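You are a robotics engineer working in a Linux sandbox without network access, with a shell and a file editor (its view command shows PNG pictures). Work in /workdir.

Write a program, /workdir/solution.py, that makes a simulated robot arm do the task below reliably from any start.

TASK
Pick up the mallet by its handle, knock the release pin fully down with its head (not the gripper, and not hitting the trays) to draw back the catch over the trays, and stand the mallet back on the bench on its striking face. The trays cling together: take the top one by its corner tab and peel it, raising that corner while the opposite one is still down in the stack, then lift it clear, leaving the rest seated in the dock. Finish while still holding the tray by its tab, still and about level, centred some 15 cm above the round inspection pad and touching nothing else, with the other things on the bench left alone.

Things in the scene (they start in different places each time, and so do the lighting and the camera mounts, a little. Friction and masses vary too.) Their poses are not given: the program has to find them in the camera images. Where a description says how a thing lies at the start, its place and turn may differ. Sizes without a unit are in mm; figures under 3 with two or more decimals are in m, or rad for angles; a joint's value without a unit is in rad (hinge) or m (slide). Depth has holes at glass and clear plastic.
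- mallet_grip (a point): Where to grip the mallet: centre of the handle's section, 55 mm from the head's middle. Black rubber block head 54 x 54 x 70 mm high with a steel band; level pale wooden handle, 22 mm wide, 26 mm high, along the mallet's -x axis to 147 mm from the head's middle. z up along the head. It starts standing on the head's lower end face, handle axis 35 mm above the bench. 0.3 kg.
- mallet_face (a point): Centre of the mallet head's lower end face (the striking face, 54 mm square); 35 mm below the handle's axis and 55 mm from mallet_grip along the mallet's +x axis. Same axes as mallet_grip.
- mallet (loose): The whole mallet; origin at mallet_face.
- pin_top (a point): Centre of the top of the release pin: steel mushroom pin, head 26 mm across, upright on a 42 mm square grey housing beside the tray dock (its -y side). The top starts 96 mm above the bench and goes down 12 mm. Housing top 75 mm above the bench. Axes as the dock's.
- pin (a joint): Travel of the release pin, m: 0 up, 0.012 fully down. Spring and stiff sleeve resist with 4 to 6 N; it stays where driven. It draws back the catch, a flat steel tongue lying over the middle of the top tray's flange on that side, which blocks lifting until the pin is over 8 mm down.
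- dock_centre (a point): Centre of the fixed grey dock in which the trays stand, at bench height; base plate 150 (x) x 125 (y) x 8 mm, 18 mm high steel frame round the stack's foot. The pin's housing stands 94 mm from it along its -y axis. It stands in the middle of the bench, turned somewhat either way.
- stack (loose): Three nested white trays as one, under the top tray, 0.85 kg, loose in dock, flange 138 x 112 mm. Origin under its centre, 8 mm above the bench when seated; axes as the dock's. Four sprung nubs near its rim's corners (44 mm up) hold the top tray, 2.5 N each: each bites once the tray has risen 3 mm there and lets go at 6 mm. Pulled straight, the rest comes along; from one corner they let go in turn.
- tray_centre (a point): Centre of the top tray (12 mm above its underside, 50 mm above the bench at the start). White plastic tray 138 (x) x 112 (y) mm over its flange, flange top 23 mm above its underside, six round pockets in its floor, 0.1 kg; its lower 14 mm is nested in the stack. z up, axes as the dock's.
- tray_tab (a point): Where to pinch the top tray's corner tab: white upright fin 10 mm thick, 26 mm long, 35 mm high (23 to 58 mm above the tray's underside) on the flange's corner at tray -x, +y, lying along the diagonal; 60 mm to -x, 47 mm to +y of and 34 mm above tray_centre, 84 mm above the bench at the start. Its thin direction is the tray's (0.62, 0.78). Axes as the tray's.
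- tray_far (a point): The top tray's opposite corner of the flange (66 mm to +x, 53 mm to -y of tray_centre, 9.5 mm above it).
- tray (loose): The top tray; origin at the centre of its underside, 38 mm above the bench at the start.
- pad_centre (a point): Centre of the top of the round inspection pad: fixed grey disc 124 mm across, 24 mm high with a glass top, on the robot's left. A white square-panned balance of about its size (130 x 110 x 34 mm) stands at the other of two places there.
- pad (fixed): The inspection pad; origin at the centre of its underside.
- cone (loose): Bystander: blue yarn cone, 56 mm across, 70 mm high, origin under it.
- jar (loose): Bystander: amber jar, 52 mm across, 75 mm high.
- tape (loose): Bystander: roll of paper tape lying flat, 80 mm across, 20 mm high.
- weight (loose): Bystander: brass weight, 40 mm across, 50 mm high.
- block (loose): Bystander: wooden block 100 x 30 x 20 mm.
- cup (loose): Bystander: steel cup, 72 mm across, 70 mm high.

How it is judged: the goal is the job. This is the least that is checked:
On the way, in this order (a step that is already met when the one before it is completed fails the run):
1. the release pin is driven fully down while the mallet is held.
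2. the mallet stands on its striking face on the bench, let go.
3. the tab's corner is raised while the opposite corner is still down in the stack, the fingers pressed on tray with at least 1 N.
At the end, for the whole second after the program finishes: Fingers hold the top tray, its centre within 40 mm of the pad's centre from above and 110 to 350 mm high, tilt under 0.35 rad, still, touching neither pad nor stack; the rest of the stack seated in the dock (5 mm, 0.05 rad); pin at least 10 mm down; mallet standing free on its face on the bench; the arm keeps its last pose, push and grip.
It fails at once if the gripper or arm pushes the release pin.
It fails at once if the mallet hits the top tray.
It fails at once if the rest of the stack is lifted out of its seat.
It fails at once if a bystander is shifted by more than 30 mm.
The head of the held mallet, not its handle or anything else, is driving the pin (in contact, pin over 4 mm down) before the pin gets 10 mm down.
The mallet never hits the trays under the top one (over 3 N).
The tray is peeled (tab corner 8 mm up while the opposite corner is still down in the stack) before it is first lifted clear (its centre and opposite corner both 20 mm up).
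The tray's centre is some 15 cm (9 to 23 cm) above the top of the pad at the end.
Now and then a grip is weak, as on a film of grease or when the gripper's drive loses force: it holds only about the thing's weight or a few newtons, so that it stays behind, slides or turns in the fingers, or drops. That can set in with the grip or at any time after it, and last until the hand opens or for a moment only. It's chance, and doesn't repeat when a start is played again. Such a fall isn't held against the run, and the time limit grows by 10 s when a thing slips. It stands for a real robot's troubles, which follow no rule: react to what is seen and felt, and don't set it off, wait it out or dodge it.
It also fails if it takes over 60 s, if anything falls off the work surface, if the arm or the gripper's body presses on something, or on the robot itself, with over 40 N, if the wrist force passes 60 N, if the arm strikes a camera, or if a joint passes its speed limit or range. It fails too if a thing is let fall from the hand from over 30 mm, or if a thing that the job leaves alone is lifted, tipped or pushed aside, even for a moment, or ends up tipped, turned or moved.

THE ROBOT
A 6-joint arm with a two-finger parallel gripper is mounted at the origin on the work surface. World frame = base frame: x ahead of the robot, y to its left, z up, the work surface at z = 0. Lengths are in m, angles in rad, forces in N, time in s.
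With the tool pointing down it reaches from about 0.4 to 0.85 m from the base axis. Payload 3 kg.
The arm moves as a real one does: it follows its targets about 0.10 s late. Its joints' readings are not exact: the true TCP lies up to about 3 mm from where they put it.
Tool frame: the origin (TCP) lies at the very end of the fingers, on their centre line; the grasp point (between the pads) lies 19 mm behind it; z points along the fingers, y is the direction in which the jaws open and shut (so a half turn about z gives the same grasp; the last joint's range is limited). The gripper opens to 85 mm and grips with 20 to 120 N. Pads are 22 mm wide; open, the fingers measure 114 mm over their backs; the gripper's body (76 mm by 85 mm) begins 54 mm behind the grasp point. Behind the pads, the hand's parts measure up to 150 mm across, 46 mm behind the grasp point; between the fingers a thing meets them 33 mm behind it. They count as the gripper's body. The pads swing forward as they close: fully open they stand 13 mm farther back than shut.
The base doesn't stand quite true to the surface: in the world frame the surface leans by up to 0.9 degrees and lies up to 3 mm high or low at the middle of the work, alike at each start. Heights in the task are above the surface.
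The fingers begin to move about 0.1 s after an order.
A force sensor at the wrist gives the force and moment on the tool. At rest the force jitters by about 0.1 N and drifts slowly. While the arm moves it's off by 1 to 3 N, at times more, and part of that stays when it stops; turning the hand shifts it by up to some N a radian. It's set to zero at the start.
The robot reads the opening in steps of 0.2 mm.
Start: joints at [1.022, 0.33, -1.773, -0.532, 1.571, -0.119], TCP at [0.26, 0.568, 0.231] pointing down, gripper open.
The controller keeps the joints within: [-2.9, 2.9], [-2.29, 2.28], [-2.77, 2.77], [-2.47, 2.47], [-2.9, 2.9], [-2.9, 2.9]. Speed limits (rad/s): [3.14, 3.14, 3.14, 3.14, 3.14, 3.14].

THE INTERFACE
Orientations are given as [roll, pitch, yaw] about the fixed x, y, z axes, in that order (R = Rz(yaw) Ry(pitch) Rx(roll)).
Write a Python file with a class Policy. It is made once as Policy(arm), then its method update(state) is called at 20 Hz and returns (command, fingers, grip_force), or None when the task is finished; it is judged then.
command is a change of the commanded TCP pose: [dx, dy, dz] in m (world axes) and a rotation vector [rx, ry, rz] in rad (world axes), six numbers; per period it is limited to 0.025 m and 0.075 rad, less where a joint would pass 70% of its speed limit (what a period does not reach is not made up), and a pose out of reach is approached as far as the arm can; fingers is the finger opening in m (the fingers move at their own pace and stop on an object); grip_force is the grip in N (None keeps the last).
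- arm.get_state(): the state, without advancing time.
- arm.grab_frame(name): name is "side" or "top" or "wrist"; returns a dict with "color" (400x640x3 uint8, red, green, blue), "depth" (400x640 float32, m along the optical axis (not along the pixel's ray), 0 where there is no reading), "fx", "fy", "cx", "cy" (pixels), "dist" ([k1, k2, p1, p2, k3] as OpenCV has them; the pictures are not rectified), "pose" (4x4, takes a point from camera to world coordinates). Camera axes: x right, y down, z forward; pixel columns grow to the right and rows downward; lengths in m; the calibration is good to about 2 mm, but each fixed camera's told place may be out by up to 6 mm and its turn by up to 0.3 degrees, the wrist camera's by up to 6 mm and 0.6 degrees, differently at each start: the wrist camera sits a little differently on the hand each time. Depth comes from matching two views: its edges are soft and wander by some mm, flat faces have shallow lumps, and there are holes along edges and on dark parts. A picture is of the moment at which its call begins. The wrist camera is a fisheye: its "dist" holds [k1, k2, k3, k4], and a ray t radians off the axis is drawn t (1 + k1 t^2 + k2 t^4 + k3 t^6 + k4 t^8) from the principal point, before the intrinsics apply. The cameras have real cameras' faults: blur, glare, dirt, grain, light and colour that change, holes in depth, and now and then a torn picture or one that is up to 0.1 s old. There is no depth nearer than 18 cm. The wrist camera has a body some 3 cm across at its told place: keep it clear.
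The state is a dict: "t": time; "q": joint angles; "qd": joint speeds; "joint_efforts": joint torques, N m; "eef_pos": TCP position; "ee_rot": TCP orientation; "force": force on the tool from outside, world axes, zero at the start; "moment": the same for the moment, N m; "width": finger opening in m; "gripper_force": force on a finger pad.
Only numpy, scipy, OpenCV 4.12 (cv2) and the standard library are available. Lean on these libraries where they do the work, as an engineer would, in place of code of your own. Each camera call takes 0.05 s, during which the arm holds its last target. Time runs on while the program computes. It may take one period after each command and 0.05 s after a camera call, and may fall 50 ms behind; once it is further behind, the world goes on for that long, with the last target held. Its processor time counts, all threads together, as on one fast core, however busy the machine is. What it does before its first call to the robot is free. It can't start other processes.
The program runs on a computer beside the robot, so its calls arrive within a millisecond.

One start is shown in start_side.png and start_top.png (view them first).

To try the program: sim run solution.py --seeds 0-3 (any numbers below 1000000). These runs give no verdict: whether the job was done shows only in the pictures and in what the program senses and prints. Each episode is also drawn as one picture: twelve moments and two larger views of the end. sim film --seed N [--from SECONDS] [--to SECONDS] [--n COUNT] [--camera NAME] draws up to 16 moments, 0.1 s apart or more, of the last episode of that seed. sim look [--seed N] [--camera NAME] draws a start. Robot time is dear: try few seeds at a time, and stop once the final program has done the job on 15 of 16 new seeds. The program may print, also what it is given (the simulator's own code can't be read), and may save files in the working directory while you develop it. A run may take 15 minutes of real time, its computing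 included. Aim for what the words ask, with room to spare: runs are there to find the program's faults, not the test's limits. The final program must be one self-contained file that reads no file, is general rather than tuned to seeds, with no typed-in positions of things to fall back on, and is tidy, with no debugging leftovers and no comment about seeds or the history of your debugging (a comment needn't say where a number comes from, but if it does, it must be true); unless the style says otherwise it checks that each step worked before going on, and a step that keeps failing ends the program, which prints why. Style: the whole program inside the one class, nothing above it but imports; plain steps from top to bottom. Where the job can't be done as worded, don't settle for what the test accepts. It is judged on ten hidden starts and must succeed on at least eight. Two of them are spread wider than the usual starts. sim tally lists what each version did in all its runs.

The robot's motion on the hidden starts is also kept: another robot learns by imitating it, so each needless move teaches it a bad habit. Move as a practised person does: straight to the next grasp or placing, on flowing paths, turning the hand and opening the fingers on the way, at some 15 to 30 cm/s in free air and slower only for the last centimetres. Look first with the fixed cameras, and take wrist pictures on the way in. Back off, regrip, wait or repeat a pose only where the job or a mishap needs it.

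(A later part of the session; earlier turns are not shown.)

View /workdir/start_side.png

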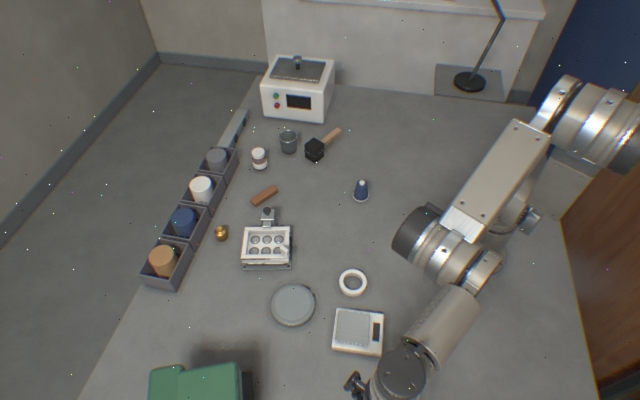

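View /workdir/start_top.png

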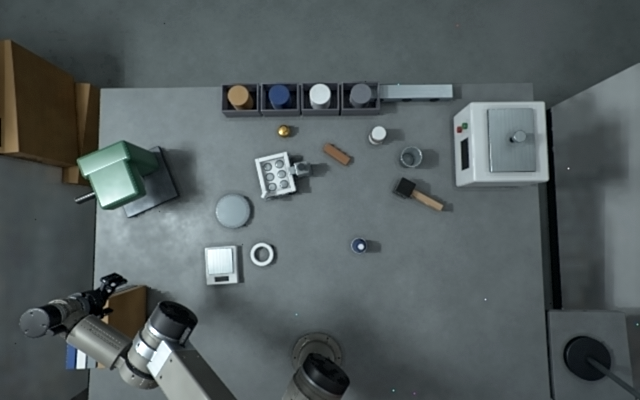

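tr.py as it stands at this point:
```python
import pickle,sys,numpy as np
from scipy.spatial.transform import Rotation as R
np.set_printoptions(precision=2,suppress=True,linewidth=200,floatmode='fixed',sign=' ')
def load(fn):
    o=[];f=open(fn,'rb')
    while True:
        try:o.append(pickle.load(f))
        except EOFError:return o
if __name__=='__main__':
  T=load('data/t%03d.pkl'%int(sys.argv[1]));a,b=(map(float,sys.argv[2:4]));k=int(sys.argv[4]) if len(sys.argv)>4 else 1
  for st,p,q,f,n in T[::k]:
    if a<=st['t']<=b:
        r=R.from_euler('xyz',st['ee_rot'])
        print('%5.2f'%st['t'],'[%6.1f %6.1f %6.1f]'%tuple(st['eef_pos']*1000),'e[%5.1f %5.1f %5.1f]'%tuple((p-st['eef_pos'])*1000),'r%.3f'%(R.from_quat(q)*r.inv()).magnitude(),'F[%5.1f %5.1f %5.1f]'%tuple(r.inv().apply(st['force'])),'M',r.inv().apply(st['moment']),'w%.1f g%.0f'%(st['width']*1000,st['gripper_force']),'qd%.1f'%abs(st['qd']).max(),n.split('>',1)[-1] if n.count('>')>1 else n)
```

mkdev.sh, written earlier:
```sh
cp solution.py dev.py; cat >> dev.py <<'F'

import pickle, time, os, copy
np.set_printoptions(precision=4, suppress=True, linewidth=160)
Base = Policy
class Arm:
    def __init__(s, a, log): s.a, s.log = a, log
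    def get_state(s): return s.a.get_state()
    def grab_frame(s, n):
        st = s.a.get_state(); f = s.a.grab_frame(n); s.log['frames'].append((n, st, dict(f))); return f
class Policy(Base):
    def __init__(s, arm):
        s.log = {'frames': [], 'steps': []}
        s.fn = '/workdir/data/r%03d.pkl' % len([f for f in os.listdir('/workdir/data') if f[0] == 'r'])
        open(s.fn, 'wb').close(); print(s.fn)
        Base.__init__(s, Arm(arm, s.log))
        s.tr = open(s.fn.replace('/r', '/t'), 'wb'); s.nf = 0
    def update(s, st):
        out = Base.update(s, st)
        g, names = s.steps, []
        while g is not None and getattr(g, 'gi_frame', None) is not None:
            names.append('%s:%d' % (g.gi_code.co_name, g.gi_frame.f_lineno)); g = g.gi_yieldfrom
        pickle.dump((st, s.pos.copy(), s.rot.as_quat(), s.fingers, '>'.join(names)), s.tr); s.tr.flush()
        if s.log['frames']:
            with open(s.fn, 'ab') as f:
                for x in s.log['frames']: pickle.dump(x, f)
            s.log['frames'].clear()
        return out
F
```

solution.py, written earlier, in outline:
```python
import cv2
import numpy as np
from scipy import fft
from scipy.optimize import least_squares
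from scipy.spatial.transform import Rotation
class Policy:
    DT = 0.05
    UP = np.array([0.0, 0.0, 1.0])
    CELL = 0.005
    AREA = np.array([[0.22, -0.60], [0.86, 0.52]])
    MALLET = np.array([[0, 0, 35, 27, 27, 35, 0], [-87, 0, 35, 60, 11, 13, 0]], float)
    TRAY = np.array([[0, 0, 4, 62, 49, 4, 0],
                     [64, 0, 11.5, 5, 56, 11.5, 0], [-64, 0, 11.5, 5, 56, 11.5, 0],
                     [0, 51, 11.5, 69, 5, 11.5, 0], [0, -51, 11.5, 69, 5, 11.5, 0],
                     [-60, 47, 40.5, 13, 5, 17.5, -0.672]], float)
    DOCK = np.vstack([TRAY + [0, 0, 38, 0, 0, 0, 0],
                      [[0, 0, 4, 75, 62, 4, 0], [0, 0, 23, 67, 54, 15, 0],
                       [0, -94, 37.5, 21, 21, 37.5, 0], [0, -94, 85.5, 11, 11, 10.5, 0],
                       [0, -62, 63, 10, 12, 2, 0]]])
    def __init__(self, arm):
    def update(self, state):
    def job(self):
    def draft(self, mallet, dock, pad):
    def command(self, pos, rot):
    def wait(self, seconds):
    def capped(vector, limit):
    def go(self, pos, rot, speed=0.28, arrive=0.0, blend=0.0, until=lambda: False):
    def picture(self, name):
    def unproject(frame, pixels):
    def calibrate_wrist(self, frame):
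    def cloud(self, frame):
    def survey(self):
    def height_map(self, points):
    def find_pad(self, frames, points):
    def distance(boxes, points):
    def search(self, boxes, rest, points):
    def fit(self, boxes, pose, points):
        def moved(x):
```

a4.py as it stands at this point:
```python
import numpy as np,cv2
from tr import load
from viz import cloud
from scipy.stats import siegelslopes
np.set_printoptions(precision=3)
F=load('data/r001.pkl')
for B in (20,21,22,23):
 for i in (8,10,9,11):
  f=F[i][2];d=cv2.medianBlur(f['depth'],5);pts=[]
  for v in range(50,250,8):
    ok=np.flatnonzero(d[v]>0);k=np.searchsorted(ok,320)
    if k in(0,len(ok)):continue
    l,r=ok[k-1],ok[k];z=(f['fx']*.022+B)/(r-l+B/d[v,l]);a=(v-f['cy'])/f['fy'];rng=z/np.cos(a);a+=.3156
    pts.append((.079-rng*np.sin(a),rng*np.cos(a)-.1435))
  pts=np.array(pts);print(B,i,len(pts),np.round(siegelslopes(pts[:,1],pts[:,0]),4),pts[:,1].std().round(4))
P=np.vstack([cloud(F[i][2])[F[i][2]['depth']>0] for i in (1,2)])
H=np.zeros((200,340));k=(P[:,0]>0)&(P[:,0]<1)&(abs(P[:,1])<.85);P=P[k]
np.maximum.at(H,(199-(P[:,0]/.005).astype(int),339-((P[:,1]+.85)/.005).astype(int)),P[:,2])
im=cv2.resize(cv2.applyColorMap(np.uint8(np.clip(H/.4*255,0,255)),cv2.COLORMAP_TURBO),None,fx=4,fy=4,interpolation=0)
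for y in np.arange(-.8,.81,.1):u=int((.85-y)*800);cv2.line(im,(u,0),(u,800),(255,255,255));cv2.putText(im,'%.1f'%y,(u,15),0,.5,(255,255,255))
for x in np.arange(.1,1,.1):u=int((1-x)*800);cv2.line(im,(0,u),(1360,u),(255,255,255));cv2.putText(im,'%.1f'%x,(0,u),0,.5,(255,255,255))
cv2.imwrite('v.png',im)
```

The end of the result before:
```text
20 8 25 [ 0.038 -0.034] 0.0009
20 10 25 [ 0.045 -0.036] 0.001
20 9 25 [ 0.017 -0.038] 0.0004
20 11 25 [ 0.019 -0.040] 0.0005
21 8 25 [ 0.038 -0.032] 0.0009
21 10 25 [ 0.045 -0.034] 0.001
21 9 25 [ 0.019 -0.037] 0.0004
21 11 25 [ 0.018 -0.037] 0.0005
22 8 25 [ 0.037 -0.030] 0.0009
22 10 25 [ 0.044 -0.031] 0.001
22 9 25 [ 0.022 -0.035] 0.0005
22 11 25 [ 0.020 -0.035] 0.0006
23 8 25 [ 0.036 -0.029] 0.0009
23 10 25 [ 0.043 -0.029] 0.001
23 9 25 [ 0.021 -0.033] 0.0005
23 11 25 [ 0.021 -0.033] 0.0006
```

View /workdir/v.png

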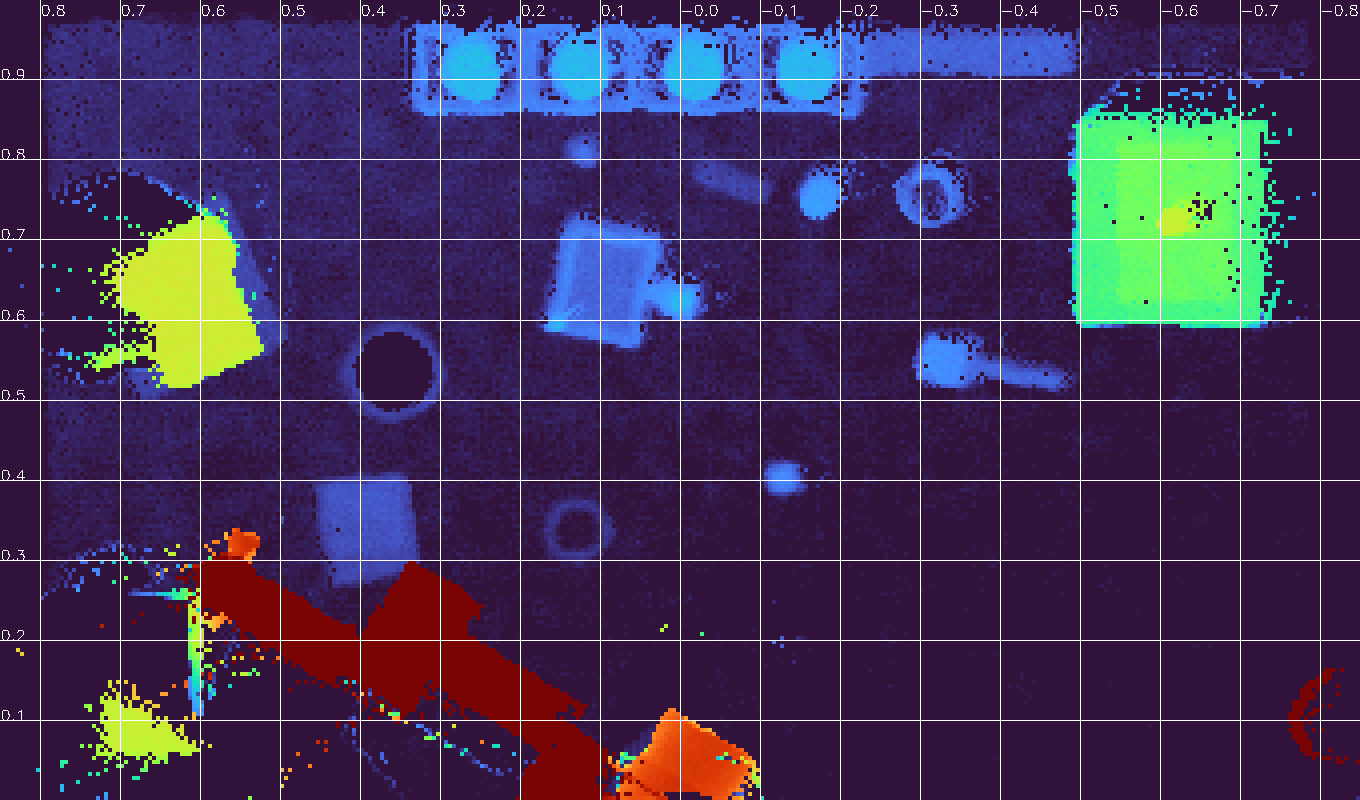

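```bash
cd /workdir; cat > solution.py <<'E'
import cv2
import numpy as np
from scipy import fft, ndimage
from scipy.optimize import least_squares
from scipy.spatial.transform import Rotation
from scipy.stats import siegelslopes


class Policy:
    """Knock the release pin down with the mallet, then peel off the top tray and hold it over the pad.

    The steps are generators that yield one command a period. A pose is a pair (rotation, position)
    in the bench frame: the world frame leaned and shifted so that the bench is z = 0.
    """

    class Mishap(Exception):
        """A step went wrong in a way that another try may put right."""

    DT = 0.05
    TRIES = 4
    UP = np.array([0.0, 0.0, 1.0])
    AREA = np.array([[0.22, -0.60], [0.86, 0.52]])  # the part of the bench that is mapped
    CELL = 0.005

    # Shapes as boxes: centre and half sizes in mm, then the turn about z.
    MALLET = np.array([[0, 0, 35, 27, 27, 35, 0], [-87, 0, 35, 60, 11, 13, 0]], float)
    TRAY = np.array([[0, 0, 2, 60, 47, 2, 0],
                     [62.5, 0, 11.5, 6.5, 56, 11.5, 0], [-62.5, 0, 11.5, 6.5, 56, 11.5, 0],
                     [0, 49.5, 11.5, 69, 6.5, 11.5, 0], [0, -49.5, 11.5, 69, 6.5, 11.5, 0],
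                     [-60, 47, 40.5, 13, 5, 17.5, -0.672]])
    DOCK = np.vstack([TRAY + [0, 0, 38, 0, 0, 0, 0],
                      [[0, 0, 4, 75, 62, 4, 0], [0, 0, 23, 67, 54, 15, 0], [0, -62, 63, 12, 12, 2, 0],
                       [0, -94, 37.5, 21, 21, 37.5, 0], [0, -94, 85.5, 11, 11, 10.5, 0]]])

    # The tool's pose on each thing; the wrist camera is over the handle's end and over the tray.
    HANDLE = Rotation.from_euler("xyz", [np.pi, 0, np.pi]), np.array([-0.055, 0, 0.018])
    TAB = Rotation.from_euler("xyz", [np.pi, 0, -0.672]), np.array([-0.060, 0.047, 0.030])

    def __init__(self, arm):
        self.arm = arm
        self.rays = {}
        self.levels = []
        self.vel, self.spin = np.zeros(3), np.zeros(3)
        self.fingers, self.grip = 0.085, 100.0
        self.held_width, self.watch_grip = 0.0, False
        self.steps = self.job()

    def update(self, state):
        self.state = state
        try:
            return next(self.steps, None)
        except (RuntimeError, self.Mishap) as reason:
            print("Stopped:", reason)
            return None

    # ---------------------------------------------------------------- the job

    def job(self):
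        self.survey()

        self.pin_down = False
        for _ in range(self.TRIES):
            try:
                yield from self.grasp_mallet()
                if not self.pin_down:
                    yield from self.knock_pin()
                yield from self.stand_mallet()
                break
            except self.Mishap as mishap:
                print(f"{self.state['t']:.1f} s: {mishap}")
                yield from self.recover_mallet()
                if self.pin_down and self.stands(self.mallet):
                    break
        else:
            raise RuntimeError("the work with the mallet keeps failing")

        for _ in range(self.TRIES):
            try:
                yield from self.grasp_tab()
                yield from self.peel_and_lift()
                yield from self.present_tray()
                break
            except self.Mishap as mishap:
                print(f"{self.state['t']:.1f} s: {mishap}")
                yield from self.recover_tray()
        else:
            raise RuntimeError("the work with the tray keeps failing")
        print(f"{self.state['t']:.1f} s: pin down, mallet standing, tray held over the pad")

    def survey(self):
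        """Find the bench, mallet, dock and pad from the start pose."""
        self.sent = Rotation.from_euler("xyz", self.state["ee_rot"]), np.array(self.state["eef_pos"])
        frames = [self.picture("top"), self.picture("side")]
        self.calibrate_wrist()
        clouds = [self.world_points(frame) for frame in frames]
        plane = np.mean([self.fit_plane(points) for points in clouds], 0)
        self.lean = Rotation.align_vectors([[-plane[0], -plane[1], 1]], [self.UP])[0]
        self.level = plane[2]
        self.levels.append(self.level)
        self.rot, self.pos = self.lean.inv() * self.sent[0], self.to_bench(self.sent[1])

        points = np.vstack([self.flattened(self.to_bench(points), 0.0)[0] for points in clouds])
        self.scenery = self.height_map(points)
        heights = self.height_map(points[points[:, 2] < 0.12])
        self.mallet = self.search("mallet", self.MALLET, heights, points)
        self.dock = self.search("dock", self.DOCK, heights, points)
        self.pad = self.find_pad(frames, heights)
        self.tray = self.dock[0], self.dock[1] + 0.038 * self.UP
        self.home = None
        self.clear_scenery(self.MALLET, self.mallet, 0.0)
        self.clear_scenery(self.TRAY, self.tray, 0.046)

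    def grasp_mallet(self):
        self.fingers, self.grip = 0.048, 100.0
        surveyed = self.mallet
        self.mallet = yield from self.reach_for("mallet", self.MALLET, self.mallet, self.HANDLE)
        if self.home is None:
            # The fixed cameras' error, as seen at the mallet, holds for the other things too.
            error = (self.mallet[1] - surveyed[1]) * [1, 1, 0]
            self.dock, self.tray = [(rot, pos + error) for rot, pos in (self.dock, self.tray)]
            self.pad = self.pad + error
            self.home = self.upright(self.mallet[0]), self.mallet[1] * [1, 1, 0]
        yield from self.close_on("handle", 0.022)
        yield from self.go(self.rot, self.pos * [1, 1, 0] + 0.145 * self.UP, blend=0.04)

    def knock_pin(self):
        """One stroke from above that slows down for the pin's hard stop."""
        pin_top = self.compose(self.dock, (self.dock[0], [0, -0.094, 0.096]))[1]
        hand, touch = self.compose((self.home[0], pin_top), self.HANDLE)
        yield from self.go(hand, touch + 0.032 * self.UP, blend=0.02)
        pitch, height = self.handle_in_hand()
        print("DBG pitch", pitch, height)
        if abs(pitch) > 0.14 or abs(height) > 0.009:
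            raise self.Mishap("the mallet has moved in the fingers")
        stopped = self.pushed(11.0)
        yield from self.go(hand, touch - 0.009 * self.UP, 0.15, arrive=0.015, until=stopped)
        yield from self.go(hand, touch - 0.020 * self.UP, 0.015, until=stopped)
        depth = touch[2] - self.to_bench(self.state["eef_pos"])[2]
        print("DBG depth", depth)
        self.pin_down = stopped() and depth > 0.007
        self.halt()
        yield from self.go(hand, touch + 0.035 * self.UP, blend=0.02)
        if not self.pin_down:
            raise self.Mishap("the pin's stop was not felt where it should be")

    def stand_mallet(self):
        hand, down = self.compose(self.home, self.HANDLE)
        yield from self.go(hand, down + 0.125 * self.UP, blend=0.04)
        pitch, height = self.handle_in_hand()
        print("DBG pitch", pitch, height)
        if abs(pitch) > 0.14 or abs(height) > 0.009:
            raise self.Mishap("the mallet has moved in the fingers")
        yield from self.go(hand, down + 0.003 * self.UP, 0.25, arrive=0.015, until=self.pushed(10.0))
        yield from self.go(hand, down - 0.004 * self.UP, 0.015, until=self.pushed(2.5))
        yield from self.let_go(0.042)
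        yield from self.go(hand, down + 0.125 * self.UP, arrive=0.2)
        for _ in range(3):
            self.mallet, match, _ = self.fit(self.MALLET, self.home, self.cloud("wrist"))
            print("DBG stand", match, self.mallet[1] - self.home[1], self.tilt(self.mallet[0]))
            if match > 0.6 and self.stands(self.mallet):
                return
            yield from self.wait(0.15)
        raise self.Mishap("the mallet is not seen standing")

    def grasp_tab(self):
        self.fingers, self.grip = 0.032, 60.0
        self.tray = yield from self.reach_for("tray", self.TRAY, self.tray, self.TAB)
        yield from self.close_on("tab", 0.010)

    def peel_and_lift(self):
        """Swing the tray up about its far corner so that the nubs let go in turn, then lift it."""
        stuck = self.pushed(-9.0)
        if self.in_dock(self.tray):
            hand, tab = self.rot, self.pos
            hinge = self.compose(self.tray, (hand, [0.066, -0.053, 0.007]))[1]
            for share in np.sin(np.linspace(0, np.pi / 2, 19)[1:]) ** 2:
                swing = Rotation.from_rotvec(hand.apply([0, -0.14 * share, 0]))
                yield self.command(swing * hand, hinge + swing.apply(tab - hinge))
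                if stuck():
                    raise self.Mishap("the tray does not come free")
            self.check_tray_in_hand(0.006)
            yield from self.go(self.rot, self.pos + 0.02 * self.UP, 0.08, arrive=0.08, until=stuck)
            if stuck():
                raise self.Mishap("the tray does not come free")
        hand = self.upright(self.tray[0]) * self.TAB[0]
        yield from self.go(hand, self.pos * [1, 1, 0] + 0.17 * self.UP, blend=0.04)
        self.check_tray_in_hand(0.012)

    def present_tray(self):
        """Carry the tray's centre to 15 cm over the pad and check it with the fixed cameras."""
        tray = self.upright(self.tray[0]), self.pad + (0.150 - 0.012) * self.UP
        yield from self.go(*self.compose(tray, self.TAB))
        yield from self.wait(0.2)
        self.check_tray_in_hand(0.012)
        for _ in range(3):
            seen, match, _ = self.fit(self.TRAY, tray, self.cloud("top", "side"))
            print("DBG final", match, seen[1] - tray[1], self.tilt(seen[0]))
            if match > 0.4 and self.tilt(seen[0]) < 0.2 and np.linalg.norm(seen[1] - tray[1]) < 0.03:
                yield from self.wait(0.05)
                return
            yield from self.wait(0.1)
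        raise self.Mishap("the tray is not seen level over the pad")

    # ---------------------------------------------------------------- after a mishap

    def recover_mallet(self):
        """Put the mallet down if it is still between the fingers, and see where it is."""
        self.halt()
        self.watch_grip = False
        if self.held_width:
            hand, down = self.compose(self.home, self.HANDLE)
            if self.pos[2] < 0.12 and np.linalg.norm((self.pos - self.mallet[1])[:2]) < 0.07:
                hand, down = self.compose(self.mallet, self.HANDLE)
            try:
                if np.linalg.norm((self.pos - down)[:2]) > 0.02:
                    yield from self.go(self.rot, self.pos * [1, 1, 0] + 0.19 * self.UP, blend=0.03)
                    yield from self.go(hand, down + 0.17 * self.UP, blend=0.03)
                    yield from self.go(hand, down + 0.08 * self.UP, arrive=0.04)
                print("DBG pitch", self.handle_in_hand())
                yield from self.go(hand, down + 0.002 * self.UP, 0.04, until=self.pushed(6.0))
            except self.Mishap as mishap:
                print(f"{self.state['t']:.1f} s: {mishap}")
        yield from self.let_go(0.048)
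        rests = Rotation.from_euler("xy", [[0, 0], [90, 0], [0, 90]], degrees=True)
        rot, pos = yield from self.find_again("mallet", self.MALLET, rests, [-0.035, 0, 0.05])
        if rot.apply(self.UP)[2] < 0:  # the shape is the same either way up
            rot, pos = self.compose((rot, pos), (Rotation.from_euler("x", np.pi), 0.07 * self.UP))
        self.mallet = rot, pos
        if self.tilt(rot) > 0.7:
            raise RuntimeError("the mallet has fallen over")

    def recover_tray(self):
        """Put the tray down if it is still between the fingers, and see where it is."""
        self.halt()
        self.watch_grip = False
        if self.held_width:
            hand, down = self.compose(self.tray, self.TAB)
            try:
                if np.linalg.norm((self.pos - down)[:2]) < 0.02:
                    yield from self.go(hand, down + 0.004 * self.UP, 0.04, until=self.pushed(6.0))
                else:
                    yield from self.lay_tray_down()
            except self.Mishap as mishap:
                print(f"{self.state['t']:.1f} s: {mishap}")
        yield from self.let_go(0.032)
        rests = Rotation.from_euler("x", [[0], [180]], degrees=True)
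        self.tray = yield from self.find_again("tray", self.TRAY, rests, [0, 0, 0.016])
        if self.tilt(self.tray[0]) > 0.7:
            raise RuntimeError("the tray has fallen over")

    def lay_tray_down(self):
        """Lower a sagging tray on to free bench along an arc about its far corner, which lands first."""
        cells = np.argwhere(np.ones_like(self.scenery))
        spots = self.AREA[0] + (cells + 0.5) * self.CELL
        room = ndimage.distance_transform_edt(np.pad(np.abs(self.scenery) < 0.012, 1))[1:-1, 1:-1].ravel() * self.CELL
        room[np.abs(np.linalg.norm(spots, axis=1) - 0.6) > 0.15] = 0
        room[np.linalg.norm(spots - self.mallet[1][:2], axis=1) < 0.25] = 0
        spot = spots[np.argmax(np.minimum(room, 0.105) - 0.03 * np.linalg.norm(spots - self.pos[:2], axis=1))]
        hand, down = self.compose((self.upright(self.tray[0]), np.r_[spot, 0]), self.TAB)
        backward = hand.apply([-1, 0, 0])
        corner = down - 0.15 * backward - 0.011 * self.UP
        arc = [corner + (0.157 + 0.015 * angle) * (np.cos(angle) * backward + np.sin(angle) * self.UP)
               - 0.038 * self.UP for angle in np.linspace(1.3, 0.3, 11)]
        yield from self.go(hand, self.pos * [1, 1, 0] + 0.22 * self.UP, blend=0.02)
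        yield from self.go(hand, arc[0] * [1, 1, 0] + 0.22 * self.UP, 0.2, blend=0.02)
        yield from self.go(hand, arc[0], 0.15, arrive=0.06)
        self.grip = 20.0
        blocked = self.pushed(8.0)
        for point in arc[1:]:
            yield from self.go(hand, point, 0.07, arrive=0.07, until=blocked)
        yield from self.go(hand, down + 0.002 * self.UP, 0.03, until=blocked)

    def find_again(self, name, boxes, rests, middle):
        """Rise, and fit a shape to the largest thing that stands above the surveyed scenery."""
        yield from self.go(self.rot, self.pos * [1, 1, 0] + 0.24 * self.UP)
        for _ in range(2):
            yield from self.wait(0.2)
            points = self.cloud("top", "side", "wrist")
            points = points[points[:, 2] < 0.19]
            cells = self.cells(points)
            new = points[:, 2] > ndimage.maximum_filter(np.maximum(self.scenery, 0), 3)[cells] + 0.01
            labels = ndimage.label(ndimage.binary_opening(self.height_map(points[new]) > 0, np.ones((2, 2))))[0]
            sizes = np.bincount(labels.ravel(), minlength=2)[1:]
            if sizes.max() < 50:
                continue
            blob = points[new & (labels[cells] == sizes.argmax() + 1)]
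            blob = blob[np.unique(np.floor(blob / 0.006), axis=0, return_index=True)[1]]
            starts = [Rotation.from_euler("z", yaw) * rest for rest in rests for yaw in np.arange(8) * np.pi / 4]
            fits = [self.fit(boxes, (rot, blob.mean(0) - rot.apply(middle)), blob, reach=0.2, count=250)
                    for rot in starts]
            pose, match, _ = self.fit(boxes, min(fits, key=lambda fit: fit[2])[0], points)
            print("DBG found", sizes.max(), match, pose[1], pose[0].as_euler("xyz"), np.sort([f[2] for f in fits])[:6])
            if match > 0.4:
                return pose
        raise RuntimeError(f"the {name} cannot be found again")

    # ---------------------------------------------------------------- hand

    def reach_for(self, name, boxes, pose, grasp):
        """Go down to a grasp, correcting the thing's pose from wrist pictures on the way in."""
        hand, tcp = self.compose(pose, grasp)
        if abs(self.last_joint(hand, tcp)) > 2.88 or not 0.33 < np.linalg.norm(tcp[:2]) < 0.87:
            raise RuntimeError(f"the {name} lies out of reach")
        back = hand.apply([0, 0, -1])
        yield from self.go(hand, tcp + 0.14 * back, blend=0.035)
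        last = None
        for height in (0.105, 0.08, 0.075, 0.075, 0.075):
            yield from self.go(hand, tcp + height * back, 0.18, arrive=0.13 if height > 0.075 else 0.0)
            seen, match, _ = self.fit(boxes, pose, self.cloud("wrist"))
            print("DBG reach", name, match, seen[1] - pose[1], (seen[0] * pose[0].inv()).as_rotvec(), self.level)
            if match < 0.6:
                continue
            pose = (self.upright(seen[0]) if self.tilt(seen[0]) < 0.04 else seen[0]), seen[1]
            hand, tcp = self.compose(pose, grasp)
            if last is not None and np.linalg.norm(tcp - last) < 0.003:
                break
            last = tcp
        else:
            raise self.Mishap(f"the {name} is not seen clearly")
        blocked = self.pushed(8.0)
        yield from self.go(hand, tcp, 0.15, until=blocked)
        if blocked():
            raise self.Mishap(f"the hand met something on its way down to the {name}")
        return pose

    def close_on(self, name, width):
        self.fingers = 0.0
        for _ in range(16):
            yield from self.wait(self.DT)
            if self.state["gripper_force"] > 0.8 * self.grip:
                break
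        if abs(self.state["width"] - width) > 0.005:
            raise self.Mishap(f"the fingers missed the {name}")
        self.held_width, self.watch_grip = width, True
        yield from self.wait(self.DT)

    def let_go(self, opening):
        self.held_width, self.watch_grip = 0.0, False
        self.fingers = max(opening, self.state["width"])
        yield from self.wait(0.25)

    def pushed(self, newtons):
        """A test for the upward force having changed by so much from now."""
        start = self.state["force"][2]
        return lambda: (self.state["force"][2] - start) / newtons > 1

    def handle_in_hand(self):
        """Pitch (head down is positive) and height of the held handle, against the planned grasp.

        The handle is too near for depth, but the hole it leaves is as wide as the handle plus its
        stereo shadow, and so tells its distance in each row.
        """
        frame = self.picture("wrist")
        depth = cv2.medianBlur(frame["depth"], 5)
        shadow = frame["fx"] * 0.0525
        pixels, distances = [], []
        for row in range(70, 250, 6):
            known = np.flatnonzero(depth[row])
            index = np.searchsorted(known, frame["cx"])
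            if 0 < index < len(known):
                left, right = known[index - 1], known[index]
                pixels.append([frame["cx"], row])
                distances.append([(frame["fx"] * 0.022 + shadow) / (right - left + shadow / depth[row, left])])
        if len(pixels) < 8:
            return 1.0, 0.0
        top = self.mount[0].apply(self.unproject(frame, pixels) * distances) + self.mount[1]
        slope, height = siegelslopes(-top[:, 2], top[:, 0])
        return np.arctan(slope), height - 0.030

    def check_tray_in_hand(self, limit):
        """A tray that is well held is too near for depth; its floor comes into range as it sags."""
        frame = self.picture("wrist")
        rays = self.mount[0].apply(self.rays["wrist"].reshape(-1, 3))
        depth = frame["depth"][::3, ::3].ravel()
        eye, floor = self.mount[1], self.TAB[1][2] - 0.004
        x, y = (eye[:2] + rays[:, :2] * (floor - eye[2]) / rays[:, 2:]).T
        on_floor = (depth > 0) & (x < 0.10) & (np.abs(y) < np.minimum(0.7 * (x - 0.018), 0.025))
        sags = eye[2] + rays[on_floor, 2] * depth[on_floor] - floor
        print("DBG sag", len(sags), np.median(sags) if len(sags) else 0)
        if len(sags) > 40 and np.median(sags) > limit:
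            raise self.Mishap("the tray has sagged in the fingers")

    # ---------------------------------------------------------------- arm

    def command(self, rot, pos):
        """One period's command towards a pose, unless the grip has failed."""
        if self.state["width"] < self.held_width - 0.006:
            self.held_width = 0.0
            raise self.Mishap("the thing has slipped out of the fingers")
        if self.watch_grip and self.state["gripper_force"] < 0.5 * self.grip:
            raise self.Mishap("the grip has gone weak")
        self.rot, self.pos = rot, pos
        rot, pos = self.lean * rot, self.lean.apply(pos) + self.level * self.UP
        move = self.capped(pos - self.sent[1], 0.024)
        turn = self.capped((rot * self.sent[0].inv()).as_rotvec(), 0.072)
        self.sent = Rotation.from_rotvec(turn) * self.sent[0], self.sent[1] + move
        return np.r_[move, turn], self.fingers, self.grip

    def go(self, rot, pos, speed=0.28, arrive=0.0, blend=0.0, until=lambda: False):
        """Head for a pose with limited acceleration.

        The move ends at the speed `arrive`, or `blend` short of the goal so that the next one
        rounds the corner, or as soon as `until()` holds.
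        """
        while not until():
            way, turn = pos - self.pos, (rot * self.rot.inv()).as_rotvec()
            far, angle = np.linalg.norm(way), np.linalg.norm(turn)
            if far < max(blend, arrive * self.DT) or (far < 1e-4 and angle < 1e-3):
                return
            if abs(self.last_joint(self.rot, pos, self.pos) - turn[2]) > 3.0 and angle > 1.0:
                turn, angle = turn * (1 - 2 * np.pi / angle), 2 * np.pi - angle
            pace = min(speed, max(np.sqrt(arrive ** 2 + far) - 0.0125, arrive, 0.01))
            time = max(far / pace, angle / 1.2, np.sqrt(angle / 6), self.DT)
            vel = self.heading(pos) * far / time
            spin = self.capped(1.3 * turn / time, min(1.3, angle / self.DT))
            self.vel = self.vel + self.capped(vel - self.vel, 1.0 * self.DT)
            self.spin = self.spin + self.capped(spin - self.spin, 5.0 * self.DT)
            yield self.command(Rotation.from_rotvec(self.spin * self.DT) * self.rot, self.pos + self.vel * self.DT)

    def heading(self, goal):
        """Straight to the goal, except round the zone near the base that the tool cannot reach."""
        way = goal - self.pos
        share = -(self.pos[:2] @ way[:2]) / (way[:2] @ way[:2] + 1e-12)
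        nearest = self.pos + share * way
        keep = min(0.41, np.linalg.norm(self.pos[:2]), np.linalg.norm(goal[:2]))
        if 0 < share < 1 and np.linalg.norm(nearest[:2]) < keep - 0.001:
            nearest[:2] *= keep / np.linalg.norm(nearest[:2])
            way = nearest - self.pos
        return way / (np.linalg.norm(way) + 1e-12)

    def last_joint(self, rot, pos, start=None):
        """The last joint's angle with the tool pointing down, if need be carried on from `start`."""
        def bearing(point):
            return np.arctan2(point[1], point[0]) - np.arcsin(0.074 / np.linalg.norm(point[:2]))
        start = pos if start is None else start
        joint = np.angle(np.exp(1j * (bearing(start) - rot.as_euler("xyz")[2])))
        return joint + bearing(pos) - bearing(start)

    def halt(self):
        self.vel, self.spin = np.zeros(3), np.zeros(3)

    def wait(self, seconds):
        self.halt()
        for _ in range(round(seconds / self.DT)):
            yield self.command(self.rot, self.pos)

    # ---------------------------------------------------------------- cameras

    def picture(self, name):
        frame = dict(self.arm.grab_frame(name), name=name, stride=3 if name == "wrist" else 1)
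        if name not in self.rays:
            grid = np.mgrid[0:400:frame["stride"], 0:640:frame["stride"]][::-1].transpose(1, 2, 0)
            self.rays[name] = self.unproject(frame, grid).reshape(*grid.shape[:2], 3)
        return frame

    @staticmethod
    def unproject(frame, pixels):
        lens = cv2.fisheye if frame["name"] == "wrist" else cv2
        matrix = np.array([[frame["fx"], 0, frame["cx"]], [0, frame["fy"], frame["cy"]], [0, 0, 1]])
        flat = lens.undistortPoints(np.array(pixels, float).reshape(-1, 1, 2), matrix, np.array(frame["dist"]))
        return np.c_[flat[:, 0], np.ones(len(flat))]

    def calibrate_wrist(self):
        """Find the camera's true place on the hand from the open fingertips' corners in the depth hole."""
        tips = np.array([[0.011, -0.0427, -0.013], [0.011, 0.0500, -0.013]])
        corner = np.full((16, 16), -1 / 3, np.float32)
        corner[8:, :8] = 1
        for _ in range(3):
            frame = self.picture("wrist")
            rot = self.sent[0].inv() * Rotation.from_matrix(frame["pose"][:3, :3])
            told = self.sent[0].inv().apply(frame["pose"][:3, 3] - self.sent[1])
            self.mount, self.wrist_shift = (rot, told), np.zeros(3)
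            hole = cv2.morphologyEx(np.float32(frame["depth"] == 0), cv2.MORPH_OPEN, np.ones((5, 5)))
            pixels = []
            for left in (160, 420):
                scores = cv2.matchTemplate(hole[250:330, left:left + 85], corner, cv2.TM_CCORR)
                pixels.append(np.add(cv2.minMaxLoc(scores)[3], [left + 7.5, 250 + 7.5]))
            rays = rot.apply(self.unproject(frame, pixels))
            rays /= rays[:, 2:]
            places = tips - rays * (tips[1, 1] - tips[0, 1]) / (rays[1, 1] - rays[0, 1])
            print("DBG shift", places - told)
            if np.abs(places - told).max() < 0.012 and np.linalg.norm(places[0] - places[1]) < 0.003:
                self.mount = rot, places.mean(0)
                self.wrist_shift = rot.inv().apply(places.mean(0) - told)
                return
        print("The fingertips are not seen: using the wrist camera's told place")

    def world_points(self, frame):
        depth = frame["depth"][::frame["stride"], ::frame["stride"]]
        points = self.rays[frame["name"]][depth > 0] * depth[depth > 0, None]
        if frame["name"] == "wrist":
            points += self.wrist_shift
        points = points @ frame["pose"][:3, :3].T + frame["pose"][:3, 3]
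        x, y = points[:, 0], points[:, 1]
        return points[(x > self.AREA[0, 0]) & (x < self.AREA[1, 0]) & (y > self.AREA[0, 1]) & (y < self.AREA[1, 1])]

    def cloud(self, *names):
        """Points in the bench frame. Wrist pictures also update the bench's height."""
        clouds = []
        for frame in [self.picture(name) for name in names]:
            tcp = self.to_bench(self.state["eef_pos"])
            wrist = frame["name"] == "wrist"
            points, plane = self.flattened(self.to_bench(self.world_points(frame)), tcp[2] if wrist else 0.0)
            if wrist:
                self.levels.append(self.level + plane @ [tcp[0], tcp[1], 1])
                level = np.median(self.levels[-3:])
                self.pos = self.pos - (level - self.level) * self.UP
                self.level = level
            clouds.append(points)
        return np.vstack(clouds)

    def flattened(self, points, pivot_height):
        """Turn and shift a cloud so that the bench seen in it is z = 0; also gives the plane as seen."""
        plane = self.fit_plane(points)
        z = points[:, 2] - points[:, :2] @ plane[:2] - plane[2]
        return np.c_[points[:, :2] + np.outer(z - pivot_height, plane[:2]), z], plane

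    def fit_plane(self, points):
        low = points[np.abs(points[:, 2]) < 0.03][::7]
        if len(low) < 30:
            return np.zeros(3)
        terms = np.c_[low[:, :2], np.ones(len(low))]
        flat = np.abs(low[:, 2] - np.percentile(low[:, 2], 40)) < 0.008
        for band in (0.006, 0.004, 0.004, 0.004):
            plane = np.linalg.lstsq(terms[flat], low[flat, 2], rcond=None)[0]
            flat = np.abs(terms @ plane - low[:, 2]) < band
        return plane

    # ---------------------------------------------------------------- finding things

    def cells(self, points):
        last = np.round((self.AREA[1] - self.AREA[0]) / self.CELL) - 1
        return tuple(np.clip((points[:, :2] - self.AREA[0]) / self.CELL, 0, last).astype(int).T)

    def height_map(self, points):
        """The highest point in each cell; -1 where nothing is seen."""
        heights = np.full(np.round((self.AREA[1] - self.AREA[0]) / self.CELL).astype(int), -1.0)
        np.maximum.at(heights, self.cells(points), points[:, 2])
        return heights

    def cell_centre(self, index):
        return np.r_[self.AREA[0] + (np.array(np.unravel_index(index, self.scenery.shape)) + 0.5) * self.CELL, 0]

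    def clear_scenery(self, boxes, pose, height):
        """Take a thing that will be moved out of the scenery map."""
        spots = self.AREA[0] + (np.argwhere(np.ones_like(self.scenery)) + 0.5) * self.CELL
        local = pose[0].inv().apply(np.c_[spots - pose[1][:2], np.zeros(len(spots))])
        under = self.distance(boxes * [1, 1, 0, 1, 1, 1, 1], local).reshape(self.scenery.shape) < 0.02
        self.scenery[under] = np.minimum(self.scenery[under], height)

    def search(self, name, boxes, heights, points):
        """Match an upright shape against the height map at every place and turn, then refine it."""
        seen = heights > -1
        scene = fft.rfft2(np.float32([np.where(seen, heights, 0.025) ** 2, -2 * heights * seen, seen]))
        signs = np.array(list(np.ndindex(2, 2, 2))) * 2 - 1
        corners = [(box[:3] + Rotation.from_euler("z", box[6]).apply(signs * box[3:6])) / 1000 for box in boxes]
        corners = np.array(sorted(corners, key=lambda box: box[:, 2].max()))
        best = (np.inf,)
        for yaw in np.radians(np.arange(0, 360, 10)):
            rot = Rotation.from_euler("z", yaw)
            shape = np.zeros((71, 71), np.float32)
            for box in corners @ rot.as_matrix().T:
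                outline = cv2.convexHull(np.int32((35 - box[:, 1::-1] / self.CELL) * 16))
                cv2.fillConvexPoly(shape, outline, box[:, 2].max(), shift=4)
            mask = cv2.dilate(np.float32(shape > 0), np.ones((5, 5)))
            kernel = fft.rfft2(np.float32([mask, shape, shape ** 2]), heights.shape)
            cost = np.roll(fft.irfft2((scene * kernel).sum(0)), (-35, -35), (0, 1)) / mask.sum()
            if cost.min() < best[0]:
                best = cost.min(), (rot, self.cell_centre(cost.argmin()))
        pose, match, _ = self.fit(boxes, best[1], points, standing=True)
        print("DBG search", name, np.sqrt(best[0]), match, pose[1], pose[0].as_rotvec()[2])
        if match < 0.35:
            raise RuntimeError(f"the {name} is not found")
        return pose

    def find_pad(self, frames, heights):
        """The pad's glass top is a round hole in depth inside a raised rim."""
        glass = np.zeros_like(heights)
        for frame in frames:
            rays = self.rays[frame["name"]][frame["depth"] == 0] @ frame["pose"][:3, :3].T
            eye = frame["pose"][:3, 3]
            spots = eye[:2] + rays[:, :2] * (0.024 - eye[2]) / rays[:, 2:]
            glass += (np.histogram2d(*spots.T, heights.shape, self.AREA.T)[0] > 0) / len(frames)
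        radius = np.hypot(*np.mgrid[-13:14, -13:14]) * self.CELL
        disc, rim = radius < 0.05, np.abs(radius - 0.058) < 0.004
        score = cv2.filter2D(glass, -1, disc / disc.sum())
        score += cv2.filter2D(np.float32(np.abs(heights - 0.021) < 0.01), -1, rim / rim.sum())
        print("DBG pad", score.max(), self.cell_centre(score.argmax()))
        if score.max() < 1.1:
            raise RuntimeError("the pad is not found")
        return self.cell_centre(score.argmax()) + 0.024 * self.UP

    def fit(self, boxes, pose, points, standing=False, reach=0.014, count=700):
        """Fit a shape to the points within reach of it: the pose, the share of points on it, the cost."""
        points = points[(points[:, 2] > 0.012) & (np.abs(points - pose[1]).max(1) < 0.18)]
        points = points[::len(points) // 3000 + 1]
        points = points[self.distance(boxes, pose[0].inv().apply(points - pose[1])) < reach]
        points = points[::len(points) // count + 1]
        if len(points) < 60:
            return pose, 0.0, np.inf

        def moved(x):
            dx, dy, yaw, dz, roll, pitch = np.r_[x, 0, 0, 0][:6]
            return Rotation.from_rotvec(np.multiply([roll, pitch, yaw], 15)) * pose[0], pose[1] + [dx, dy, dz]

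        def gaps(x):
            rot, pos = moved(x)
            return self.distance(boxes, (points - pos) @ rot.as_matrix())

        result = least_squares(gaps, np.zeros(3 if standing else 6), loss="soft_l1", f_scale=reach / 14,
                               x_scale=0.01, ftol=1e-3, max_nfev=15)
        return moved(result.x), np.mean(np.abs(result.fun) < 0.003), result.cost / len(points)

    @staticmethod
    def distance(boxes, points):
        """Signed distance from each point to a shape."""
        x, y, z = points.T[:, None, :] - boxes.T[:3, :, None] / 1000
        cos, sin = np.cos(boxes[:, 6:]), np.sin(boxes[:, 6:])
        out = np.abs([cos * x + sin * y, cos * y - sin * x, z]) - boxes.T[3:6, :, None] / 1000
        return (np.linalg.norm(np.maximum(out, 0), axis=0) + np.minimum(out.max(0), 0)).min(0)

    # ---------------------------------------------------------------- geometry

    def to_bench(self, points):
        return (points - self.level * self.UP) @ self.lean.as_matrix()

    def stands(self, mallet):
        return self.tilt(mallet[0]) < 0.08 and abs(mallet[1][2]) < 0.006

    def in_dock(self, tray):
        return np.linalg.norm((tray[1] - self.dock[1])[:2]) < 0.025

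    def tilt(self, rot):
        return np.arccos(np.clip(rot.apply(self.UP)[2], -1, 1))

    @staticmethod
    def upright(rot):
        return Rotation.from_euler("z", rot.as_euler("xyz")[2])

    @staticmethod
    def compose(pose, local):
        return pose[0] * local[0], pose[1] + pose[0].apply(local[1])

    @staticmethod
    def capped(vector, limit):
        return vector * min(1.0, limit / (np.linalg.norm(vector) + 1e-12))
E
python3 - <<'E'
s=open('/workdir/mkdev.sh').read()
s=s.replace("s.pos.copy(), s.rot.as_quat()","s.sent[1].copy(), s.sent[0].as_quat()")
open('/workdir/mkdev.sh','w').write(s)
E
cat > off2.py <<'E'
import numpy as np,time
from tr import load
from solution import *
np.set_printoptions(precision=4)
F=load('data/r001.pkl')
class Arm:
    def grab_frame(s,n): return dict(F[s.i[n]][2])
arm=Arm()
for base,m,h,d,e in ((3,7,11,16,21),(0,6,10,14,18)):
  arm.i={'wrist':base,'top':base+1,'side':base+2}
  p=Policy(arm);p.state=F[base][1];t=time.process_time();p.survey();print(time.process_time()-t)
  for i,b,po in ((m,p.MALLET,p.mallet),(d,p.TRAY,p.tray)):
    arm.i['wrist']=i;p.state=F[i][1];t=time.process_time();r=p.fit(b,po,p.cloud('wrist'));print(r[0][1]-po[1],(r[0][0]*po[0].inv()).as_rotvec(),r[1:],time.process_time()-t)
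  p.tray=r[0]
  arm.i['wrist']=h;print(p.handle_in_hand())
  arm.i={'wrist':e,'top':e+1,'side':e+2};p.check_tray_in_hand(1)
  tray = p.upright(p.tray[0]), p.pad + (0.150 - 0.012) * p.UP
  r=p.fit(p.TRAY,tray,p.cloud('top','side'));print(r[0][1]-tray[1],p.tilt(r[0][0]),r[1:])
  # peel direction
  hand=p.tray[0]*p.TAB[0];sw=Rotation.from_rotvec(hand.apply([0,-.14,0]));print(sw.apply(p.tray[0].apply([-.126,.1,0])))
E
python3 off2.py
```

```text
DBG shift [[ 0.0043  0.0022  0.0036]
 [ 0.0037  0.0022  0.0036]]
DBG search mallet 0.017055338 0.43125 [ 0.5877 -0.3229  0.0000] 1.961237488890112
DBG search dock 0.01905929 0.5651465798045603 [ 0.6022  0.1368  0.0000] 0.3620643971753613
DBG pad 1.8975145291109554 [ 0.4775  0.3875  0.0000]
3.3303128819999994
[ 0.0032 -0.0001 -0.0005] [ 0.0039 -0.0116  0.0195] (np.float64(1.0), np.float64(2.2776243734136708e-07)) 0.017921598000000927
[ 0.0034  0.0018  0.0001] [ 0.0004 -0.0007 -0.0139] (np.float64(0.9892665474060823), np.float64(3.4116786769571424e-07)) 0.015258844999999965
(np.float64(-0.018187272273836586), np.float64(0.0016606772157980176))
DBG sag 0 0
[ 0.0005  0.0009  0.0059] 0.05271920480964352 (np.float64(0.7618110236220472), np.float64(1.4847522545235246e-06))
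[-0.1511  0.0505  0.0224]
DBG shift [[ 0.0057 -0.0029  0.0022]
 [ 0.0064 -0.0029  0.0022]]
DBG search mallet 0.016764991 0.5818181818181818 [ 0.5502 -0.3292  0.0000] 1.4039129552267557
DBG search dock 0.015851332 0.6677685950413224 [ 0.6500  0.0949  0.0000] -0.18020399634817566
DBG pad 1.9513484640199632 [ 0.5375  0.3575  0.0000]
1.7508570060000004
[-0.0080 -0.0022 -0.0005] [-0.0015 -0.0011  0.0157] (np.float64(0.9938524590163934), np.float64(2.5134931315886763e-07)) 0.01835437300000109
[-0.0084  0.0017  0.0001] [-0.0028  0.0006 -0.0037] (np.float64(0.9837251356238698), np.float64(3.8651006696795586e-07)) 0.0198822320000005
(np.float64(-0.029421438414583466), np.float64(-0.0013958239252888395))
DBG sag 10 0.002533084216604125
[ 0.0112  0.0019  0.0028] 0.017666500002402132 (np.float64(0.7755511022044088), np.float64(1.4677012282264718e-06))
[-0.1045  0.1202  0.0222]
```

```bash
cd /workdir; sed -i 's/if match < 0.35:/if match < 0.2:/' solution.py; sh mkdev.sh; sim run dev.py --seeds 3-6
```

```text
seed 3: ran (18.1 s, 1.0 s of it while the program computed)
  peaks (forces smoothed over 0.04 s; joint_speed as a share of its limit): {'wrist_N': 23.33, 'joint_speed': 0.43}
  printed:
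    /workdir/data/r005.pkl
    DBG shift [[ 0.0006 -0.0023  0.0062]
     [ 0.0009 -0.0023  0.0062]]
    DBG search mallet 0.020128978 0.5574387947269304 [ 0.4056 -0.1586  0.    ] 1.6484127339446288
    DBG search dock 0.014424068 0.6974110032362459 [0.4837 0.0941 0.    ] 0.17515549574302583
    DBG pad 1.9870173991703597 [0.4725 0.3425 0.    ]
    DBG reach mallet 0.9926253687315634 [ 0.0007  0.0037 -0.0005] [ 0.0001 -0.0178 -0.0009] -0.0074442821040223255
    DBG reach mallet 0.9938556067588326 [0.0002 0.0001 0.0001] [-0.0003 -0.0075 -0.0066] -0.011498945561004836
    DBG pitch -0.027091891613029 -0.0017094965570493975
    DBG depth 0.010981499294401509
    DBG pitch -0.027487717715474886 -0.0018510245665829192
    DBG stand 0.9895988112927192 [-0.0008  0.0017 -0.0005] 0.008106376166437083
    DBG reach tray 0.9876160990712074 [-0.0013  0.0024  0.0001] [ 0.0003  0.0001 -0.0015] -0.011516217849277416
    DBG reach tray 0.9837837837837838 [-0.0001 -0.0004  0.    ] [-0.0037 -0.0035  0.0119] -0.01014402129581343
    DBG sag 0 0
    DBG sag 0 0
    DBG sag 0 0
    DBG final 0.8561797752808988 [ 0.     -0.0038  0.0005] 0.011051765432608662
    16.8 s: pin down, mallet standing, tray held over the pad
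seed 4: ran (28.72 s, 1.67 s of it while the program computed)
  peaks (forces smoothed over 0.04 s; joint_speed as a share of its limit): {'wrist_N': 24.87, 'joint_speed': 0.22}
  printed:
    /workdir/data/r002.pkl
    DBG shift [[ 0.0009 -0.0017 -0.0019]
     [ 0.0001 -0.0017 -0.0019]]
    DBG search mallet 0.015844684 0.6597353497164461 [ 0.6529 -0.1527  0.    ] 1.9477695452949424
    DBG search dock 0.017521445 0.6682847896440129 [0.5942 0.1067 0.    ] -0.2325624692881257
    DBG pad 1.998360655737705 [0.4425 0.3325 0.    ]
    DBG reach mallet 1.0 [ 0.0014  0.0033 -0.    ] [-0.0073  0.0238  0.0293] -0.011387835313039728
    DBG reach mallet 0.9913669064748202 [-0.0001 -0.0002 -0.0003] [ 0.0004 -0.0018  0.0014] -0.00915966896831778
    DBG pitch 0.037353354520511445 -0.0020783155557959204
    DBG depth 0.006907252187725033
    8.4 s: the pin's stop was not felt where it should be
    DBG pitch (np.float64(0.13433681101441816), np.float64(-0.005976111766429856))
    DBG found 284 0.7934782608695652 [ 0.6542 -0.1524 -0.0005] [-0.0264  0.0006  1.9789] [0. 0. 0. 0. 0. 0.]
    DBG reach mallet 0.9962756052141527 [-0.0019  0.0007  0.0004] [-0.0112  0.0303  0.0161] -0.00911401104006097
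    DBG reach mallet 0.986046511627907 [ 0.0008  0.0001 -0.0002] [ 0.0008 -0.0038 -0.0011] -0.009107232572503966
    DBG pitch 0.035448139510266465 -0.0021151887811686546
    DBG depth 0.007897015534666207
    DBG pitch 0.03641935049596955 -0.0023332725447575767
    DBG stand 0.9871382636655949 [-0.0013  0.001  -0.0002] 0.008401062890746607
    DBG reach tray 0.9810344827586207 [0.0002 0.0004 0.0003] [-0.0007  0.0001  0.0163] -0.009123332789284781
    DBG reach tray 0.9909502262443439 [-0.      0.     -0.0001] [-0.0039 -0.0013  0.0027] -0.009638746587611258
    DBG sag 21 0.0010066390365392162
    DBG sag 19 0.0009279850426832346
    DBG sag 18 0.0008474317755927212
    DBG final 0.8106060606060606 [-0.002  -0.0014  0.0042] 0.03635845914467418
    27.4 s: pin down, mallet standing, tray held over the pad
seed 5: ran (20.53 s, 1.18 s of it while the program computed)
  peaks (forces smoothed over 0.04 s; joint_speed as a share of its limit): {'wrist_N': 21.33, 'joint_speed': 0.27}
  printed:
    /workdir/data/r004.pkl
    DBG shift [[-0.0033 -0.0032  0.0007]
     [-0.0027 -0.0032  0.0007]]
    DBG search mallet 0.019585865 0.5483870967741935 [ 0.5474 -0.3124  0.    ] 1.5923676180732318
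    DBG search dock 0.015736474 0.7004754358161648 [0.4807 0.1034 0.    ] 0.002881820520769296
    DBG pad 1.9788206778588844 [0.6175 0.2325 0.    ]
    DBG reach mallet 0.9938900203665988 [ 0.001  -0.0029 -0.0004] [0.0008 0.0039 0.048 ] -0.006999342408475488
    DBG reach mallet 0.9918533604887984 [-0.0004 -0.0002 -0.    ] [ 0.     -0.0037 -0.0028] -0.009885614559066159
    DBG pitch -0.02375235705090045 -0.0015883546802381923
    DBG depth 0.011867829248566886
    DBG pitch -0.026185425722997372 -0.0016039036751382407
    DBG stand 0.9985250737463127 [ 0.0002  0.0003 -0.0005] 0.00889405354699994
    DBG reach tray 0.9794871794871794 [0.0001 0.0024 0.0001] [-0.003   0.0002  0.0048] -0.009917646848525174
    DBG reach tray 0.9834586466165414 [0.0003 0.0004 0.    ] [-0.0015 -0.0007 -0.0018] -0.010080797556071027
    DBG sag 2 0.002998503854395245
    DBG sag 2 0.0025723588974203397
    DBG sag 4 0.0026086041728927804
    DBG final 0.7857142857142857 [-0.0044 -0.0002  0.0017] 0.029159250744589475
    19.2 s: pin down, mallet standing, tray held over the pad
seed 6: ran (22.23 s, 1.88 s of it while the program computed)
  peaks (forces smoothed over 0.04 s; joint_speed as a share of its limit): {'wrist_N': 20.23, 'joint_speed': 0.41}
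  printed:
    /workdir/data/r003.pkl
    DBG shift [[ 0.0016 -0.0035  0.0072]
     [ 0.0012 -0.0035  0.0072]]
    DBG search mallet 0.020829577 0.5430210325047801 [ 0.3989 -0.1527  0.    ] 2.023959017695432
    DBG search dock 0.016448442 0.6549295774647887 [ 0.6517 -0.0811  0.    ] -0.30308646130338074
    DBG pad 1.972263300809704 [0.5025 0.3725 0.    ]
    DBG reach mallet 0.9941520467836257 [ 0.0045 -0.0008 -0.0007] [ 0.0058 -0.0175  0.0178] -0.008898485945266436
    DBG reach mallet 0.9919354838709677 [-0.0009 -0.0002 -0.    ] [ 0.0019 -0.0064 -0.0015] -0.010241745910893189
    5.8 s: the grip has gone weak
    DBG pitch (np.float64(0.16507549822975312), np.float64(-0.009789156208907704))
    6.0 s: the thing has slipped out of the fingers
    DBG found 333 0.3600867678958785 [ 0.6055 -0.0938  0.0405] [ 0.931  -0.1305  2.7557] [0.0001 0.0001 0.0001 0.0001 0.0001 0.0001]
    DBG found 322 0.7833333333333333 [ 0.4077 -0.1603 -0.0006] [-0.0016  0.0011  2.0282] [0. 0. 0. 0. 0. 0.]
    DBG reach mallet 0.9969278033794163 [-0.0003 -0.0018 -0.    ] [ 0.0019 -0.0023  0.0278] -0.009980470581464798
    DBG reach mallet 0.9916666666666667 [0.0001 0.0002 0.    ] [-0.0035  0.0043  0.001 ] -0.010263956717672544
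    DBG pitch -0.04942508678089683 -0.001305960215908189
    DBG depth 0.01254504056336736
    DBG pitch -0.027605609761481843 -0.0024089641342496595
    DBG stand 0.9981884057971014 [ 0.0013  0.0004 -0.0006] 0.009116271989143136
    DBG reach tray 0.982839313572543 [-0.0025  0.0025  0.0001] [-0.0006 -0.0008  0.0139] -0.010344706058656505
    DBG reach tray 0.9926062846580407 [ 0.0005 -0.     -0.    ] [-0.0041 -0.0008  0.0098] -0.01024559398631398
    19.1 s: the grip has gone weak
    DBG found 386 0.47101449275362317 [ 0.4341 -0.1952  0.0539] [ 2.5838 -0.1905 -1.7332] [0. 0. 0. 0. 0. 0.]
    Stopped: the tray has fallen over
seed 3 drawn, picture: /workdir/pics/film_9_3.png
seed 4 drawn, picture: /workdir/pics/film_9_4.png
seed 5 drawn, picture: /workdir/pics/film_9_5.png
seed 6 drawn, picture: /workdir/pics/film_9_6.png
4 run
```

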